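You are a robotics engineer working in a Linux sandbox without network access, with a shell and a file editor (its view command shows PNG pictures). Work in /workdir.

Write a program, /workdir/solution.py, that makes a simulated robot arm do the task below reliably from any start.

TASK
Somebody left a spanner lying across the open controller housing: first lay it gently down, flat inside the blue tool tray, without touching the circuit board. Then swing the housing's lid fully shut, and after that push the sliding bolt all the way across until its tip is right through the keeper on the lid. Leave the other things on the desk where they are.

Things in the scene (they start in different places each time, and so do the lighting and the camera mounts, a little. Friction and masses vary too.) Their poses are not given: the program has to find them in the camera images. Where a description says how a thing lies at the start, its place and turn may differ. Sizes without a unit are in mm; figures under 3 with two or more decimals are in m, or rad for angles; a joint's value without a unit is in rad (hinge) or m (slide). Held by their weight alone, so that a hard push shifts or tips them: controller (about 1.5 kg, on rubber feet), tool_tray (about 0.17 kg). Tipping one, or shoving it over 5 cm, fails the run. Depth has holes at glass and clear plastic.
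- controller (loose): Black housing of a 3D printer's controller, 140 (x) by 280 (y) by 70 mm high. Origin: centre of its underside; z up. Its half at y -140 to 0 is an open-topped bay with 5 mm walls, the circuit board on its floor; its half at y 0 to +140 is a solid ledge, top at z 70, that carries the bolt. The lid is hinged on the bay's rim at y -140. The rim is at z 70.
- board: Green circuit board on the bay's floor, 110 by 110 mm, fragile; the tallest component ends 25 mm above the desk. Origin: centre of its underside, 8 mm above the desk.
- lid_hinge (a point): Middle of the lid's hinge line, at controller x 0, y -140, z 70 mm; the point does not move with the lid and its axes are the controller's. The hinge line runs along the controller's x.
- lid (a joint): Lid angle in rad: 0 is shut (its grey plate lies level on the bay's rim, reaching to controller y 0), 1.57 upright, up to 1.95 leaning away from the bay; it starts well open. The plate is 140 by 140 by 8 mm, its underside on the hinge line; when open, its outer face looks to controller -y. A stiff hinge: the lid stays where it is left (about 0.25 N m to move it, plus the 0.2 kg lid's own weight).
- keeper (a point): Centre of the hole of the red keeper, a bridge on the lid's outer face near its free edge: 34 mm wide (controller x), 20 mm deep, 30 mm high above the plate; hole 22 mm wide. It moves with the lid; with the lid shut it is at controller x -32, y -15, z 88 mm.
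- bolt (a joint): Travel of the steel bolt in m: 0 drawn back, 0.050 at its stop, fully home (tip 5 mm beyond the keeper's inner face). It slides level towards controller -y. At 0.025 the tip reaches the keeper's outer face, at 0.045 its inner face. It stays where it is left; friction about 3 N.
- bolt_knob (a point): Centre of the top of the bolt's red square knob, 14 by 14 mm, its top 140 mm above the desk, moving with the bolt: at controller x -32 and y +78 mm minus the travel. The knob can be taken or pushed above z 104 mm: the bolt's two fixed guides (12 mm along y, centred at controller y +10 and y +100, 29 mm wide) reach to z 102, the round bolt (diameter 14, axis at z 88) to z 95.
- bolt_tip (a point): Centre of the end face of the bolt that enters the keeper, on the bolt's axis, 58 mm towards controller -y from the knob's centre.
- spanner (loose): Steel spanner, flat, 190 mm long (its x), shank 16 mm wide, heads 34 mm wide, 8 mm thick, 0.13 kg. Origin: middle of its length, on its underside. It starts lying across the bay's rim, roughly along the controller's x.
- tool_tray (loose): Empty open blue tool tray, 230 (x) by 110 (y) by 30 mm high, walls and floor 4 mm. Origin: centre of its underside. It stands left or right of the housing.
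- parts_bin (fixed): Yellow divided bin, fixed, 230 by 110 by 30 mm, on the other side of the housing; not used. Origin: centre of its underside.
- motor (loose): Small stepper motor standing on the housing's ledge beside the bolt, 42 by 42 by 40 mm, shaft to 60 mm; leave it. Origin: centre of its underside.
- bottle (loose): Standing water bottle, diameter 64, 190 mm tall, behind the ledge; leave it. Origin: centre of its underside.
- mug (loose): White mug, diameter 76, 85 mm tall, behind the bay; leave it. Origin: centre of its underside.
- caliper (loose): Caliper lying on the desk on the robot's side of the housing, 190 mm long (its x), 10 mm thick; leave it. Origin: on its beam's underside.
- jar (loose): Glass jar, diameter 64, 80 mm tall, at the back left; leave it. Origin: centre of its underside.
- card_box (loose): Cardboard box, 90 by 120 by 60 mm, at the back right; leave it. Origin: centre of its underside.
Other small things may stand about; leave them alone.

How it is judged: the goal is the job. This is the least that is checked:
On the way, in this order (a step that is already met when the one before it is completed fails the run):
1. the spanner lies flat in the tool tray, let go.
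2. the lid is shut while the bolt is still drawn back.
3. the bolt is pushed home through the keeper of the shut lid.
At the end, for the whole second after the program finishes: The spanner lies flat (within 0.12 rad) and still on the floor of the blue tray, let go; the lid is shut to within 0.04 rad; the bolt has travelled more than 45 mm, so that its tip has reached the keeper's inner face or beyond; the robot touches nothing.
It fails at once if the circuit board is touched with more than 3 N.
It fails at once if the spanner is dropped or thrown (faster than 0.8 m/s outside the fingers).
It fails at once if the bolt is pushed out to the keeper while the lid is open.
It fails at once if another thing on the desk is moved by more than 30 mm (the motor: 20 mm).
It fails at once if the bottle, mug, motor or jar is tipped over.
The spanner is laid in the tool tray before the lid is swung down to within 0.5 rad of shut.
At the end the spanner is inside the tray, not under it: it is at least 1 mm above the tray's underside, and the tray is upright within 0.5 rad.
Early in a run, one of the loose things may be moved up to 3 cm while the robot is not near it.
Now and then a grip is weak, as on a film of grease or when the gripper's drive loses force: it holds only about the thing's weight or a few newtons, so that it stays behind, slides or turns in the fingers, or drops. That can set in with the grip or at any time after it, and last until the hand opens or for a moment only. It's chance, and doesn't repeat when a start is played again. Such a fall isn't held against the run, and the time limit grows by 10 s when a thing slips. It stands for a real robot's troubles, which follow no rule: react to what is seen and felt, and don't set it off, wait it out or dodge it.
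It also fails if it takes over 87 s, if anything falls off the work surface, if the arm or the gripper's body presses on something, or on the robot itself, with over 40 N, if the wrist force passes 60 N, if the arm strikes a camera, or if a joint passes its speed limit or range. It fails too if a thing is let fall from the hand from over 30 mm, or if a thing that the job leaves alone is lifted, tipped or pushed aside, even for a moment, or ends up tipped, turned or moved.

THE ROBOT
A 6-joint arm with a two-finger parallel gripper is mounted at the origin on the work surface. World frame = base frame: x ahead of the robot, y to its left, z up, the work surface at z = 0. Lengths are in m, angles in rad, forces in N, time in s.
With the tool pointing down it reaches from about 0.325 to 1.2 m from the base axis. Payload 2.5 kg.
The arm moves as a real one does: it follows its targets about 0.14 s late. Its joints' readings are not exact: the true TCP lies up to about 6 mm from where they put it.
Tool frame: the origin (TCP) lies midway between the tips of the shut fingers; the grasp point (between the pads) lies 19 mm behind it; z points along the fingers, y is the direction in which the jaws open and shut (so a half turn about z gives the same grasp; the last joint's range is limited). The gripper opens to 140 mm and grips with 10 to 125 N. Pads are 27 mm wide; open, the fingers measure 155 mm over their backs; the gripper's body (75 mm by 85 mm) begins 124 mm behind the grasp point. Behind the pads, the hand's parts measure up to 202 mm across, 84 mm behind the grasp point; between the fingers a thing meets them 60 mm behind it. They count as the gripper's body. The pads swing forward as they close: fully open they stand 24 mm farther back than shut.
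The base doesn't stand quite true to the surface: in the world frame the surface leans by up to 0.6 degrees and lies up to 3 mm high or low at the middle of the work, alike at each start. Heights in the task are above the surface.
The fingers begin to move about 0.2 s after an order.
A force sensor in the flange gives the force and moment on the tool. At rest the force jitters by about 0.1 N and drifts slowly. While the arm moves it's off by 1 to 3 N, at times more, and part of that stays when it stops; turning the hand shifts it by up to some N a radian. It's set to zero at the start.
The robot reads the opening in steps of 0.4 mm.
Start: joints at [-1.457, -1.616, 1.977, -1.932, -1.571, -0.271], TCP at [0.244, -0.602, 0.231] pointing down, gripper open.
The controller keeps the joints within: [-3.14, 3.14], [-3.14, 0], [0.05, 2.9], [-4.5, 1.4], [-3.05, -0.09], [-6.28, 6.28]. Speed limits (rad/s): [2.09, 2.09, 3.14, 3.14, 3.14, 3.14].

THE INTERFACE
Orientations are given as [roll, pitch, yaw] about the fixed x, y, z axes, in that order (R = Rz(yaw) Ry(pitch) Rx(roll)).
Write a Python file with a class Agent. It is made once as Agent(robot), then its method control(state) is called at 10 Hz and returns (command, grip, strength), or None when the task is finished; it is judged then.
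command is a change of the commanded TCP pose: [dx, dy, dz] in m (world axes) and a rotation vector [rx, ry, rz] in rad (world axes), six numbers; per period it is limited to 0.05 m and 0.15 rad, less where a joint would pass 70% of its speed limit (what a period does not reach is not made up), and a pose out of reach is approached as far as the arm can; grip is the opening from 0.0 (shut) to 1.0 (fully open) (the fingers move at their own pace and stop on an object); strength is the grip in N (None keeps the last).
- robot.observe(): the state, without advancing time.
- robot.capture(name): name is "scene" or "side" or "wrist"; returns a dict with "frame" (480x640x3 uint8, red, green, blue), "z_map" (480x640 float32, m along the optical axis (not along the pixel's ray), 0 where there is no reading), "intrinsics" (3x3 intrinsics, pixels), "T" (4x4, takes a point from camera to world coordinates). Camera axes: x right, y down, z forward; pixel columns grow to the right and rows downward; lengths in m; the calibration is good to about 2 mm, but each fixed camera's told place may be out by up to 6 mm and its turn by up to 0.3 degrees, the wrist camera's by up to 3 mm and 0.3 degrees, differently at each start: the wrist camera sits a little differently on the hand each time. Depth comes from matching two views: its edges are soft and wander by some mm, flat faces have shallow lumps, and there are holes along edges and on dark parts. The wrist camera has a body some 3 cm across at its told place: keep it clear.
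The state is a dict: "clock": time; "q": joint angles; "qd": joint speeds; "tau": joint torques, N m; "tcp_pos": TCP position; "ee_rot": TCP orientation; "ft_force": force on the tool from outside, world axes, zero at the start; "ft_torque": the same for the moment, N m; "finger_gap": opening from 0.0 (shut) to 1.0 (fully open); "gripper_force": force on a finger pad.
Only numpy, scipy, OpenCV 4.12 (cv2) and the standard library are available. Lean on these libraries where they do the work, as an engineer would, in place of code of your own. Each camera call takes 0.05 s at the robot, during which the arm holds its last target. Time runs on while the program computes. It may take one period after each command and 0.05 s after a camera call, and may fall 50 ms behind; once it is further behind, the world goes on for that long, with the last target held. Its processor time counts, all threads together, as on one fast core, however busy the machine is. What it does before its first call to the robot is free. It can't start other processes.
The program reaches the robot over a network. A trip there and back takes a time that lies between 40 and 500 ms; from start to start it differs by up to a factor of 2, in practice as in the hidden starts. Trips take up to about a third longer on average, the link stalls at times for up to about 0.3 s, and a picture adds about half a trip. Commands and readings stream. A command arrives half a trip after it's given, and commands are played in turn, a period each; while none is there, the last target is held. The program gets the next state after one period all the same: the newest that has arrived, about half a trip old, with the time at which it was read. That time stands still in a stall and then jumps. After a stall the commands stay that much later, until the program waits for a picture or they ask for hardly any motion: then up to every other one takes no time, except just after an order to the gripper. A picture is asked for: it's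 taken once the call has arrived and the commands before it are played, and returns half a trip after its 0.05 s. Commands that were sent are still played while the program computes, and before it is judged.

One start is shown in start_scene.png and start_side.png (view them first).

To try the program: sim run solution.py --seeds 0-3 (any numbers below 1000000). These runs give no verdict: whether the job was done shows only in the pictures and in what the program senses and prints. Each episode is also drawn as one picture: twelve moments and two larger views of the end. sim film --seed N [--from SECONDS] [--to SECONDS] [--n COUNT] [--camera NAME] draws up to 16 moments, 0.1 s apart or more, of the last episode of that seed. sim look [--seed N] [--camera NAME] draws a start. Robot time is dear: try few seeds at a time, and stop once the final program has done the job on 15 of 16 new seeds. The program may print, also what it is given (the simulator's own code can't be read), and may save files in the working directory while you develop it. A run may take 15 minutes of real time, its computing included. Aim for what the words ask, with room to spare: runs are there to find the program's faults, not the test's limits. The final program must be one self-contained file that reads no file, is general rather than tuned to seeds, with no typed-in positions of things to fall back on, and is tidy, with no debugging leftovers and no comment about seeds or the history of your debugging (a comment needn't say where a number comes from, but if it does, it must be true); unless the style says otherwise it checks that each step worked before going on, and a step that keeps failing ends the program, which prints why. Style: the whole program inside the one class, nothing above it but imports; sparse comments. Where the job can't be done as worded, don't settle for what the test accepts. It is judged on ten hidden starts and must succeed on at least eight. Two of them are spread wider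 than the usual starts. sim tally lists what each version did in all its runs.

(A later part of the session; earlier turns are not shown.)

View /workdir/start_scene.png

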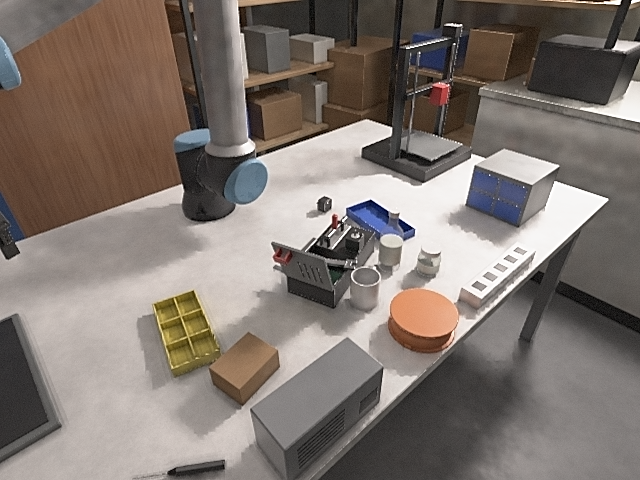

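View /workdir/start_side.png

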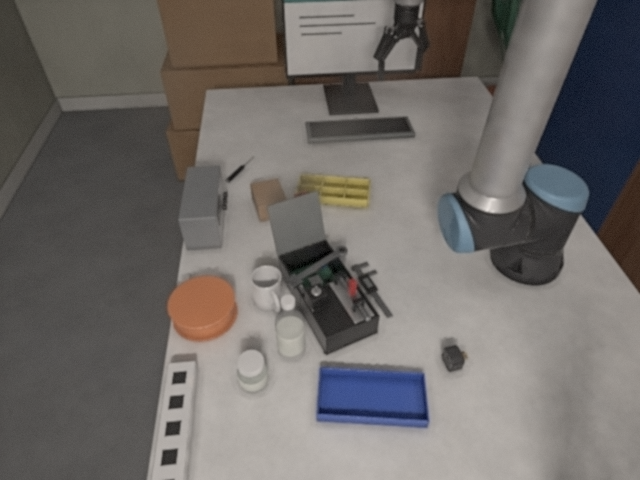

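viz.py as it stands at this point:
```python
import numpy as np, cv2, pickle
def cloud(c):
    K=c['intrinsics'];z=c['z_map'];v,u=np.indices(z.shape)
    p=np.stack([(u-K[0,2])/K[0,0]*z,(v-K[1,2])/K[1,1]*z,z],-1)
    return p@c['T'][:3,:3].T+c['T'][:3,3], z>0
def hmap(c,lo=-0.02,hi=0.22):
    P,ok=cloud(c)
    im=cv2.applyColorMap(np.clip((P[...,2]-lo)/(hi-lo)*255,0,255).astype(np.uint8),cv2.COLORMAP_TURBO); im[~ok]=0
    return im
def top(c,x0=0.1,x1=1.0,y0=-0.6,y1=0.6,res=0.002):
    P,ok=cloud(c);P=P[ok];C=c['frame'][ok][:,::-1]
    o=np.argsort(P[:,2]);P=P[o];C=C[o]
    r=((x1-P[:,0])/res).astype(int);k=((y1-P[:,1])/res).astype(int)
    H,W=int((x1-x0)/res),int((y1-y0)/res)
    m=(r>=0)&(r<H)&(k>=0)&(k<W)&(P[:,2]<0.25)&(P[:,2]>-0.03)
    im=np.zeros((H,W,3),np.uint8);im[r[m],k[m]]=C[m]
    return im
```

```bash
cd /workdir; cat > an1.py <<'E'
from viz import *
from scipy.spatial.transform import Rotation as Rot
np.set_printoptions(precision=4,suppress=True,linewidth=200)
for i in range(1,6):
    d=pickle.load(open(f'data/p1_{i}.pkl','rb'))
    for n in ('scene','side','w0','w1','w2','w3'):
        c=d[n];P,ok=cloud(c)
        m=ok&(abs(P[...,2])<0.012)&(P[...,0]>0.2)&(P[...,0]<0.85)&(abs(P[...,1])<0.6)
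        Q=P[m][::7]
        for it in range(4):
            A=np.c_[Q[:,0]-0.5,Q[:,1],np.ones(len(Q))];k=np.linalg.lstsq(A,Q[:,2],rcond=None)[0];r=Q[:,2]-A@k;Q=Q[abs(r)<2.5*r.std()]
        s=''
        if 'st' in c:
            R=Rot.from_euler('xyz',c['st']['ee_rot']).as_matrix()
            s=f"cmd-tcp {c['cmd']-c['st']['tcp_pos']} cam {R.T@(c['T'][:3,3]-c['st']['tcp_pos'])}"
            h=P[...,2]-(k[0]*(P[...,0]-.5)+k[1]*P[...,1]+k[2]); hh=h[ok&(abs(h-0.07)<0.004)]
            s+=f" ledge {np.median(hh) if len(hh) else 0:.4f}"
        print(i,n,k,round(r.std(),5),s)
d=pickle.load(open(f'data/p1_1.pkl','rb'))
for st,p,g in d['log']: print(round(st['clock'],2),p,st['tcp_pos'],st['ft_force'].round(2),st['ft_torque'].round(3),g,round(st['finger_gap'],3),round(st['gripper_force'],1))
E
python3 an1.py
```

```bash
cd /workdir; cat > an2.py <<'E'
from viz import *
from scipy.spatial.transform import Rotation as Rot
ims=[]
d=pickle.load(open(f'data/p1_3.pkl','rb'))
for n in ('w0','w2','w1'):
    c=d[n];P,ok=cloud(c);R=Rot.from_euler('xyz',c['st']['ee_rot']).as_matrix()
    Q=(P[ok]-c['st']['tcp_pos'])@R
    Q=Q[(Q[:,2]<0.005)&(abs(Q[:,0])<0.05)]
    im=np.full((500,640,3),255,np.uint8)
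    for k in range(-120,121,10): cv2.line(im,(int(320+k*2.5),0),(int(320+k*2.5),499),(200,200,200) if k%50 else (100,100,255))
    for k in range(0,190,10): cv2.line(im,(0,int(470-k*2.5)),(639,int(470-k*2.5)),(200,200,200) if k%50 else (100,100,255))
    u=(320+Q[:,1]*2500).astype(int);v=(470+Q[:,2]*2500).astype(int);m=(u>=0)&(u<640)&(v>=0)&(v<500)
    im[v[m],u[m]]=0; ims.append(im); print(c['st']['finger_gap'])
rows=[np.hstack(ims)]
rows.append(np.hstack([pickle.load(open(f'data/p1_{i}.pkl','rb'))['w3']['frame'][...,::-1] for i in (2,3,5)]))
rows.append(np.hstack([hmap(pickle.load(open(f'data/p1_{i}.pkl','rb'))['w3'],-0.01,0.04) for i in (2,3,5)]))
cv2.imwrite('m.png',np.vstack(rows))
E
python3 an2.py
```

View /workdir/m.png

```text
1 scene [0.0035 0.0003 0.0088] 0.00181 
1 side [ 0.0041 -0.0002 -0.0031] 0.00266 
1 w0 [ 0.0029  0.0062 -0.0013] 0.00135 cmd-tcp [-0.  0. -0.] cam [ 0.0696  0.0202 -0.2243] ledge 0.0703
1 w1 [ 0.0034  0.0063 -0.0009] 0.00148 cmd-tcp [-0.  0. -0.] cam [ 0.0696  0.0202 -0.2244] ledge 0.0702
1 w2 [-0.0058  0.0094  0.0017] 0.00415 cmd-tcp [ 0. -0. -0.] cam [ 0.0696  0.0202 -0.2244] ledge 0.0679
1 w3 [0.0091 0.0051 0.0025] 0.00171 cmd-tcp [-0. -0. -0.] cam [ 0.0695  0.0202 -0.2244] ledge 0.0698
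2 scene [ 0.0093 -0.0031 -0.0053] 0.00249 
2 side [ 0.0086 -0.0064  0.0053] 0.00261 
2 w0 [0.0006 0.0013 0.0009] 0.00134 cmd-tcp [ 0.  0. -0.] cam [ 0.0696  0.0202 -0.2243] ledge 0.0703
2 w1 [-0.0003  0.0011  0.0012] 0.00171 cmd-tcp [0. 0. 0.] cam [ 0.0696  0.0202 -0.2244] ledge 0.0702
2 w2 [-0.0031 -0.0027  0.0031] 0.00376 cmd-tcp [ 0. -0. -0.] cam [ 0.0696  0.0202 -0.2244] ledge 0.0684
2 w3 [0.0071 0.0064 0.0035] 0.00156 cmd-tcp [ 0. -0.  0.] cam [ 0.0696  0.0202 -0.2244] ledge 0.0688
3 scene [ 0.012  -0.0002 -0.0042] 0.0024 
3 side [ 0.0069 -0.0036  0.0012] 0.00266 
3 w0 [ 0.0012  0.0027 -0.0012] 0.00104 cmd-tcp [-0. -0. -0.] cam [ 0.0696  0.0202 -0.2244] ledge 0.0704
3 w1 [ 0.0016  0.0028 -0.0011] 0.00104 cmd-tcp [ 0. -0.  0.] cam [ 0.0696  0.0202 -0.2244] ledge 0.0705
3 w2 [-0.0004  0.0058  0.0004] 0.00224 cmd-tcp [ 0.  0. -0.] cam [ 0.0696  0.0201 -0.2244] ledge 0.0692
3 w3 [0.0059 0.0018 0.0011] 0.00161 cmd-tcp [ 0. -0.  0.] cam [ 0.0696  0.0201 -0.2244] ledge 0.0688
4 scene [ 0.0102  0.0032 -0.0024] 0.00242 
4 side [ 0.0133  0.0013 -0.002 ] 0.00287 
4 w0 [ 0.0017 -0.0033 -0.0031] 0.001 cmd-tcp [-0.  0. -0.] cam [ 0.0695  0.0202 -0.2243] ledge 0.0706
4 w1 [ 0.0019 -0.003  -0.003 ] 0.00098 cmd-tcp [-0.  0. -0.] cam [ 0.0695  0.0202 -0.2243] ledge 0.0706
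4 w2 [-0.0025 -0.0001 -0.001 ] 0.00309 cmd-tcp [ 0.  0. -0.] cam [ 0.0695  0.0202 -0.2244] ledge 0.0687
4 w3 [ 0.0061  0.0008 -0.0016] 0.00148 cmd-tcp [-0.  0. -0.] cam [ 0.0695  0.0202 -0.2243] ledge 0.0696
5 scene [ 0.0077 -0.0011  0.0048] 0.00246 
5 side [ 0.0076  0.0008 -0.005 ] 0.00274 
5 w0 [ 0.0018 -0.0009 -0.0011] 0.00164 cmd-tcp [-0.  0. -0.] cam [ 0.0696  0.0202 -0.2243] ledge 0.0699
5 w1 [ 0.0028 -0.0004 -0.0011] 0.00176 cmd-tcp [ 0.  0. -0.] cam [ 0.0696  0.0202 -0.2243] ledge 0.0698
5 w2 [-0.0003  0.0033  0.0021] 0.00439 cmd-tcp [ 0.  0. -0.] cam [ 0.0695  0.0202 -0.2243] ledge 0.0675
5 w3 [ 0.0031 -0.0039 -0.0022] 0.00134 cmd-tcp [ 0.  0. -0.] cam [ 0.0696  0.0202 -0.2244] ledge 0.0698
0.0 [ 0.244  -0.6025  0.2384] [ 0.244  -0.6025  0.2312] [0. 0. 0.] [-0.    -0.001  0.   ] 1.0 0.999 0.0
0.27 [ 0.244  -0.6025  0.2554] [ 0.244  -0.6025  0.2312] [-0.04 -0.19 -0.03] [-0.002  0.007  0.007] 1.0 0.999 0.0
0.42 [ 0.244  -0.6025  0.2758] [ 0.244  -0.6023  0.2333] [-0.48 -0.15 -1.13] [-0.002  0.002  0.001] 1.0 0.999 0.0
0.52 [ 0.244  -0.6025  0.2928] [ 0.244  -0.6022  0.242 ] [-0.    0.17 -2.08] [ 0.009  0.022 -0.004] 1.0 0.999 0.0
0.62 [ 0.244  -0.6025  0.3   ] [ 0.244  -0.6024  0.2597] [-0.8   0.19 -1.02] [-0.008  0.013 -0.007] 1.0 0.999 0.0
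0.72 [ 0.2445 -0.6006  0.2999] [ 0.244  -0.6027  0.2767] [-0.5   0.13 -0.61] [0.025 0.009 0.009] 1.0 0.999 0.0
0.82 [ 0.246  -0.5951  0.2996] [ 0.244  -0.6029  0.2922] [-0.59 -0.1   0.91] [-0.003  0.01  -0.01 ] 1.0 0.999 0.0
0.92 [ 0.2484 -0.5862  0.2991] [ 0.2442 -0.6022  0.2982] [-0.09 -0.16  0.11] [-0.034  0.013 -0.003] 1.0 0.999 0.0
1.02 [ 0.2516 -0.5743  0.2984] [ 0.2449 -0.5994  0.2995] [-0.12 -0.54 -0.43] [-0.059  0.02  -0.001] 1.0 0.999 0.0
1.12 [ 0.2556 -0.5595  0.2976] [ 0.2465 -0.5934  0.2994] [-0.96  0.04 -0.47] [-0.063  0.045  0.001] 1.0 0.999 0.0
1.22 [ 0.2603 -0.5422  0.2967] [ 0.2489 -0.5843  0.299 ] [ 0.21 -0.27 -0.65] [-0.061  0.022 -0.005] 1.0 0.999 0.0
1.32 [ 0.2656 -0.5226  0.2956] [ 0.2522 -0.5722  0.2983] [-1.61 -0.13 -0.84] [-0.046  0.045  0.007] 1.0 0.999 0.0
1.42 [ 0.2714 -0.501   0.2944] [ 0.2563 -0.5573  0.2976] [-1.49 -0.11 -0.75] [-0.047  0.058 -0.002] 1.0 0.999 0.0
1.52 [ 0.2777 -0.4777  0.2931] [ 0.261  -0.5399  0.2966] [-1.2   0.33 -0.03] [-0.035  0.055  0.001] 1.0 0.999 0.0
1.62 [ 0.2844 -0.4529  0.2918] [ 0.2664 -0.5202  0.2956] [-1.7  -0.01  0.52] [-0.038  0.054 -0.003] 1.0 0.999 0.0
1.73 [ 0.2914 -0.4269  0.2903] [ 0.2728 -0.4966  0.2943] [-1.84  0.59 -0.62] [-0.029  0.083  0.002] 1.0 0.999 0.0
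1.82 [ 0.2987 -0.4     0.2888] [ 0.2787 -0.4751  0.2932] [-2.3   0.12 -0.86] [-0.023  0.074  0.003] 1.0 0.999 0.0
1.92 [ 0.3062 -0.3723  0.2873] [ 0.2854 -0.4503  0.2918] [-1.81 -0.1   0.24] [-0.009  0.09   0.008] 1.0 0.999 0.0
2.02 [ 0.3137 -0.3443  0.2858] [ 0.2931 -0.4221  0.2903] [-2.47  0.4  -0.91] [-0.011  0.116  0.009] 1.0 0.999 0.0
2.12 [ 0.3213 -0.3162  0.2842] [ 0.2999 -0.3973  0.2889] [-4.41 -0.38  0.6 ] [-0.017  0.144  0.015] 1.0 0.999 0.0
2.22 [ 0.3289 -0.2882  0.2827] [ 0.3074 -0.3698  0.2874] [-5.19 -1.03 -0.2 ] [-0.024  0.163  0.016] 1.0 0.999 0.0
2.32 [ 0.3364 -0.2605  0.2812] [ 0.315  -0.3419  0.2859] [-4.85  0.61  0.88] [-0.024  0.162  0.016] 1.0 0.999 0.0
2.42 [ 0.3437 -0.2336  0.2797] [ 0.3226 -0.3138  0.2843] [-4.64 -0.15 -0.2 ] [-0.014  0.168  0.018] 1.0 0.999 0.0
2.52 [ 0.3507 -0.2076  0.2782] [ 0.3302 -0.2859  0.2827] [-5.79 -0.62 -0.28] [-0.002  0.184  0.027] 1.0 0.999 0.0
2.62 [ 0.3574 -0.1828  0.2769] [ 0.3382 -0.2562  0.2811] [-5.74 -1.18 -0.46] [-0.01  0.22  0.03] 1.0 0.999 0.0
2.73 [ 0.3637 -0.1595  0.2756] [ 0.3454 -0.2295  0.2796] [-5.82 -0.27 -1.45] [-0.026  0.217  0.029] 1.0 0.999 0.0
2.83 [ 0.3695 -0.1379  0.2744] [ 0.3523 -0.2037  0.2781] [-6.79 -0.49  0.15] [-0.024  0.234  0.036] 1.0 0.999 0.0
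2.92 [ 0.3748 -0.1183  0.2733] [ 0.3589 -0.1793  0.2768] [-5.78 -1.15 -0.63] [-0.014  0.244  0.042] 1.0 0.999 0.0
3.02 [ 0.3795 -0.101   0.2724] [ 0.3645 -0.1582  0.2756] [-7.66 -2.67  0.72] [-0.023  0.239  0.037] 1.0 0.999 0.0
3.12 [ 0.3835 -0.0862  0.2716] [ 0.3703 -0.1369  0.2744] [-7.11 -1.29 -0.6 ] [-0.022  0.255  0.046] 1.0 0.999 0.0
3.22 [ 0.3867 -0.0743  0.2709] [ 0.3754 -0.1176  0.2733] [-7.91 -1.97  0.62] [-0.011  0.264  0.048] 1.0 0.999 0.0
3.32 [ 0.3891 -0.0654  0.2704] [ 0.3799 -0.1005  0.2724] [-7.64 -2.41 -0.05] [-0.01   0.276  0.051] 1.0 0.999 0.0
3.42 [ 0.3906 -0.0599  0.2701] [ 0.3837 -0.0861  0.2716] [-8.7  -1.79 -0.08] [-0.025  0.281  0.052] 1.0 0.999 0.0
3.52 [ 0.3911 -0.058   0.27  ] [ 0.3868 -0.0745  0.2709] [-8.29 -1.32 -0.79] [-0.017  0.298  0.061] 1.0 0.999 0.0
3.62 [ 0.3911 -0.058   0.27  ] [ 0.389  -0.0659  0.2704] [-8.73 -2.22 -1.01] [-0.044  0.296  0.055] 1.0 0.999 0.0
3.72 [ 0.3911 -0.058   0.27  ] [ 0.3904 -0.0608  0.2702] [-8.62 -1.69 -0.65] [-0.028  0.284  0.054] 1.0 0.999 0.0
3.82 [ 0.3911 -0.058   0.27  ] [ 0.3909 -0.0587  0.2701] [-8.08 -2.08 -0.03] [-0.064  0.292  0.049] 1.0 0.999 0.0
3.92 [ 0.3911 -0.058   0.27  ] [ 0.3911 -0.0581  0.27  ] [-8.94 -2.25 -0.26] [-0.08   0.309  0.057] 1.0 0.999 0.0
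4.02 [ 0.3914 -0.0603  0.2669] [ 0.3911 -0.0581  0.27  ] [-9.24 -2.09 -0.19] [-0.083  0.32   0.062] 1.0 0.999 0.0
4.25 [ 0.3921 -0.0658  0.2594] [ 0.3911 -0.0581  0.27  ] [-8.83 -1.88  0.12] [-0.061  0.314  0.06 ] 1.0 0.999 0.0
4.36 [ 0.393  -0.0724  0.2506] [ 0.3913 -0.0591  0.2687] [-9.08 -1.57 -0.33] [-0.014  0.341  0.056] 1.0 0.999 0.0
4.45 [ 0.3937 -0.0779  0.2431] [ 0.3918 -0.0621  0.2647] [-8.32 -1.33  0.06] [-0.026  0.313  0.051] 1.0 0.999 0.0
4.56 [ 0.394  -0.0802  0.24  ] [ 0.3925 -0.0679  0.2569] [-8.15 -0.9  -0.53] [-0.062  0.314  0.061] 1.0 0.999 0.0
4.65 [ 0.394  -0.0802  0.24  ] [ 0.3932 -0.0732  0.2495] [-8.2  -2.03 -0.55] [-0.118  0.298  0.056] 0.0 0.999 0.0
4.75 [ 0.394  -0.0802  0.24  ] [ 0.3936 -0.0775  0.2434] [-8.6  -2.98 -0.29] [-0.142  0.287  0.055] 0.0 0.999 0.0
4.85 [ 0.394  -0.0802  0.24  ] [ 0.3938 -0.0795  0.2407] [-8.53 -2.49 -0.54] [-0.102  0.305  0.057] 0.0 0.999 0.0
4.95 [ 0.394  -0.0802  0.24  ] [ 0.394  -0.0801  0.2401] [-8.52 -1.51 -0.77] [-0.076  0.306  0.063] 0.0 0.928 0.0
5.06 [ 0.394  -0.0802  0.24  ] [ 0.394  -0.0802  0.24  ] [-8.73 -1.7  -0.78] [-0.074  0.307  0.051] 0.0 0.736 0.0
5.15 [ 0.394  -0.0802  0.24  ] [ 0.394  -0.0802  0.24  ] [-8.97 -1.69 -0.5 ] [-0.076  0.313  0.06 ] 0.0 0.573 0.0
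5.26 [ 0.394  -0.0802  0.24  ] [ 0.394  -0.0802  0.24  ] [-8.83 -1.83 -0.25] [-0.07   0.311  0.058] 0.0 0.378 0.0
5.35 [ 0.394  -0.0802  0.24  ] [ 0.394  -0.0802  0.24  ] [-8.68 -1.42  0.25] [-0.071  0.309  0.06 ] 0.0 0.214 0.0
5.46 [ 0.394  -0.0802  0.24  ] [ 0.394  -0.0802  0.24  ] [-9.01 -2.12 -0.18] [-0.064  0.311  0.057] 0.0 0.023 0.0
5.55 [ 0.394  -0.0802  0.24  ] [ 0.394  -0.0802  0.24  ] [-8.77 -1.97  0.13] [-0.066  0.306  0.063] 0.0 0.0 0.0
5.65 [ 0.394  -0.0802  0.24  ] [ 0.394  -0.0802  0.24  ] [-9.06 -1.64 -0.01] [-0.07   0.317  0.053] 0.0 0.0 0.0
5.76 [ 0.394  -0.0802  0.24  ] [ 0.394  -0.0802  0.24  ] [-8.76 -1.8  -0.31] [-0.073  0.321  0.058] 0.0 0.0 0.0
5.86 [ 0.394  -0.0802  0.24  ] [ 0.394  -0.0802  0.24  ] [-8.79 -1.52 -0.11] [-0.074  0.32   0.054] 0.0 0.0 0.0
5.95 [ 0.394  -0.0802  0.24  ] [ 0.394  -0.0802  0.24  ] [-8.73 -1.84 -0.27] [-0.069  0.318  0.054] 0.0 0.0 0.0
6.06 [ 0.394  -0.0802  0.24  ] [ 0.394  -0.0802  0.24  ] [-8.81 -1.79 -0.11] [-0.073  0.315  0.061] 0.0 0.0 0.0
6.15 [ 0.394  -0.0802  0.24  ] [ 0.394  -0.0802  0.24  ] [-8.59 -1.93 -0.36] [-0.064  0.321  0.063] 0.0 0.0 0.0
6.25 [ 0.3973 -0.0802  0.2306] [ 0.394  -0.0802  0.24  ] [-8.93 -1.68 -0.2 ] [-0.065  0.309  0.057] 0.35 0.0 0.0
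6.48 [ 0.4051 -0.0803  0.2083] [ 0.394  -0.0802  0.24  ] [-9.27 -1.7   0.13] [-0.065  0.359  0.063] 0.35 0.0 0.0
6.58 [ 0.4145 -0.0804  0.1817] [ 0.3955 -0.0804  0.2367] [-9.64 -1.76  1.41] [-0.059  0.419  0.055] 0.35 0.0 0.0
6.69 [ 0.4223 -0.0805  0.1594] [ 0.4008 -0.0807  0.2227] [-7.8  -1.73  1.81] [-0.061  0.379  0.059] 0.35 0.085 0.0
6.78 [ 0.4256 -0.0806  0.15  ] [ 0.408  -0.0809  0.2027] [-9.38 -2.62  0.59] [-0.091  0.321  0.062] 0.35 0.248 0.0
6.88 [ 0.4256 -0.0806  0.15  ] [ 0.4161 -0.0809  0.1786] [-7.21 -2.11  0.54] [-0.087  0.201  0.053] 0.35 0.35 0.0
6.98 [ 0.4256 -0.0806  0.15  ] [ 0.4218 -0.0805  0.1603] [-8.15 -1.75 -1.39] [-0.071  0.217  0.057] 0.35 0.35 0.0
7.09 [ 0.4256 -0.0806  0.15  ] [ 0.4245 -0.0804  0.1519] [-9.02 -1.28 -0.6 ] [-0.053  0.285  0.064] 0.35 0.35 0.0
7.18 [ 0.4256 -0.0806  0.15  ] [ 0.4253 -0.0805  0.1504] [-8.85 -1.41  0.25] [-0.058  0.289  0.059] 0.35 0.35 0.0
7.28 [ 0.4256 -0.0806  0.1566] [ 0.4255 -0.0805  0.1501] [-8.16 -1.46  0.08] [-0.068  0.29   0.059] 0.35 0.35 0.0
7.75 [ 0.4256 -0.0806  0.1738] [ 0.4256 -0.0806  0.15  ] [-8.39 -1.83 -0.52] [-0.083  0.281  0.051] 0.35 0.35 0.0
7.85 [ 0.4256 -0.0806  0.1972] [ 0.4255 -0.0805  0.1524] [-8.08 -2.01 -0.97] [-0.084  0.275  0.05 ] 0.35 0.35 0.0
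7.96 [ 0.4256 -0.0806  0.2228] [ 0.4254 -0.0804  0.1628] [-9.14 -1.98 -1.69] [-0.084  0.318  0.052] 0.35 0.35 0.0
8.05 [ 0.4256 -0.0806  0.2462] [ 0.4256 -0.0805  0.1792] [-8.68 -1.29 -1.94] [-0.086  0.299  0.053] 0.35 0.35 0.0
8.16 [ 0.4256 -0.0806  0.2634] [ 0.4259 -0.0807  0.2041] [-9.05 -2.17 -0.79] [-0.084  0.297  0.054] 0.35 0.35 0.0
8.25 [ 0.4256 -0.0806  0.27  ] [ 0.426  -0.0808  0.2264] [-8.54 -2.6   0.15] [-0.088  0.322  0.056] 0.35 0.35 0.0
8.35 [ 0.425  -0.0831  0.27  ] [ 0.4261 -0.0808  0.2479] [-9.27 -2.85  0.84] [-0.084  0.32   0.051] 0.35 0.35 0.0
8.45 [ 0.4233 -0.0906  0.27  ] [ 0.4261 -0.0809  0.2623] [-8.89 -1.42  1.32] [-0.031  0.3    0.05 ] 0.35 0.35 0.0
8.55 [ 0.4205 -0.1024  0.27  ] [ 0.4257 -0.0818  0.2685] [-8.7  -1.05  0.13] [0.016 0.292 0.058] 0.35 0.35 0.0
8.65 [ 0.4168 -0.118   0.27  ] [ 0.4246 -0.0856  0.2698] [-8.46 -1.9  -0.39] [0.045 0.284 0.057] 0.35 0.35 0.0
8.76 [ 0.4124 -0.1369  0.27  ] [ 0.4224 -0.0946  0.27  ] [-7.38 -0.69 -0.3 ] [0.038 0.278 0.054] 0.35 0.35 0.0
8.86 [ 0.4073 -0.1586  0.27  ] [ 0.4196 -0.1071  0.27  ] [-8.84 -1.91 -0.8 ] [-0.051  0.275  0.063] 0.35 0.35 0.0
8.95 [ 0.4016 -0.1827  0.27  ] [ 0.4163 -0.1211  0.27  ] [-10.17  -2.24  -0.45] [-0.011  0.301  0.058] 0.35 0.35 0.0
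9.05 [ 0.3956 -0.2085  0.27  ] [ 0.412  -0.1398  0.27  ] [-9.75 -2.32 -0.18] [-0.02   0.309  0.066] 0.35 0.35 0.0
9.15 [ 0.3892 -0.2356  0.27  ] [ 0.407  -0.1615  0.27  ] [-8.48 -1.56  0.31] [-0.024  0.298  0.066] 0.35 0.35 0.0
9.25 [ 0.3827 -0.2634  0.27  ] [ 0.4015 -0.1855  0.2701] [-9.01 -2.2   0.13] [-0.054  0.301  0.061] 0.35 0.35 0.0
9.35 [ 0.3761 -0.2915  0.27  ] [ 0.3955 -0.2112  0.2701] [-8.66 -2.38 -0.67] [-0.067  0.307  0.067] 0.35 0.35 0.0
9.45 [ 0.3695 -0.3194  0.27  ] [ 0.3892 -0.2382  0.2701] [-9.19 -2.56  0.55] [-0.082  0.313  0.066] 0.35 0.35 0.0
9.56 [ 0.3632 -0.3465  0.27  ] [ 0.3822 -0.2682  0.2701] [-9.64 -4.51 -0.24] [-0.343  0.392  0.08 ] 0.35 0.35 0.0
9.65 [ 0.3571 -0.3723  0.27  ] [ 0.3773 -0.2878  0.27  ] [-9.33 -3.01  0.19] [0.036 0.339 0.073] 0.35 0.35 0.0
9.76 [ 0.3515 -0.3963  0.27  ] [ 0.3714 -0.3135  0.2702] [-9.49 -2.78  0.02] [-0.052  0.332  0.074] 0.35 0.35 0.0
9.85 [ 0.3464 -0.418   0.27  ] [ 0.3658 -0.3375  0.2702] [-10.15  -3.28   0.54] [-0.126  0.351  0.081] 0.35 0.35 0.0
9.96 [ 0.3419 -0.437   0.27  ] [ 0.3591 -0.3655  0.2702] [-11.26  -4.03  -0.78] [-0.176  0.373  0.076] 0.35 0.35 0.0
10.05 [ 0.3382 -0.4526  0.27  ] [ 0.3538 -0.3879  0.2702] [-10.65  -2.77  -0.41] [-0.161  0.376  0.094] 0.35 0.35 0.0
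10.15 [ 0.3355 -0.4644  0.27  ] [ 0.3485 -0.4103  0.2701] [-10.44  -3.33  -0.6 ] [-0.197  0.368  0.086] 0.35 0.35 0.0
10.25 [ 0.3337 -0.4718  0.27  ] [ 0.3438 -0.4301  0.2701] [-11.96  -4.29   0.02] [-0.231  0.387  0.082] 0.35 0.35 0.0
10.35 [ 0.3331 -0.4744  0.27  ] [ 0.3398 -0.4467  0.2701] [-11.02  -5.57  -0.56] [-0.239  0.411  0.094] 0.35 0.35 0.0
10.45 [ 0.3331 -0.4744  0.2626] [ 0.3367 -0.4596  0.27  ] [-11.19  -3.96  -0.66] [-0.232  0.4    0.091] 1.0 0.35 0.0
10.55 [ 0.3331 -0.4744  0.2441] [ 0.3346 -0.4684  0.27  ] [-10.81  -4.87   0.33] [-0.261  0.414  0.085] 1.0 0.35 0.0
10.65 [ 0.3331 -0.4744  0.22  ] [ 0.3336 -0.4729  0.2694] [-10.53  -5.14   1.33] [-0.235  0.389  0.082] 1.0 0.35 0.0
10.75 [ 0.3331 -0.4744  0.1959] [ 0.3333 -0.4745  0.2636] [-11.56  -5.06   2.24] [-0.181  0.387  0.098] 1.0 0.35 0.0
10.85 [ 0.3331 -0.4744  0.1774] [ 0.3333 -0.4749  0.2487] [-11.43  -4.89   0.92] [-0.139  0.383  0.093] 1.0 0.511 0.0
10.95 [ 0.3331 -0.4744  0.17  ] [ 0.3333 -0.4749  0.2274] [-9.87 -4.98  0.46] [-0.157  0.37   0.088] 1.0 0.688 0.0
11.05 [ 0.3331 -0.4744  0.17  ] [ 0.3332 -0.4747  0.2042] [-9.87 -4.15 -0.19] [-0.143  0.384  0.095] 1.0 0.866 0.0
11.15 [ 0.3331 -0.4744  0.17  ] [ 0.3331 -0.4744  0.1849] [-11.43  -4.38  -2.34] [-0.15   0.387  0.093] 1.0 0.999 0.0
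11.26 [ 0.3331 -0.4744  0.17  ] [ 0.333  -0.4741  0.1735] [-11.62  -5.05  -1.12] [-0.145  0.392  0.087] 1.0 0.999 0.0
11.35 [ 0.3331 -0.4744  0.17  ] [ 0.333  -0.4742  0.1707] [-11.46  -4.24  -0.53] [-0.143  0.392  0.099] 1.0 0.999 0.0
11.45 [ 0.3331 -0.4744  0.17  ] [ 0.3331 -0.4743  0.1701] [-11.25  -4.31  -0.21] [-0.164  0.381  0.088] 1.0 0.999 0.0
```

```text
0.9987857142857143
0.34985714285714287
0.0
```

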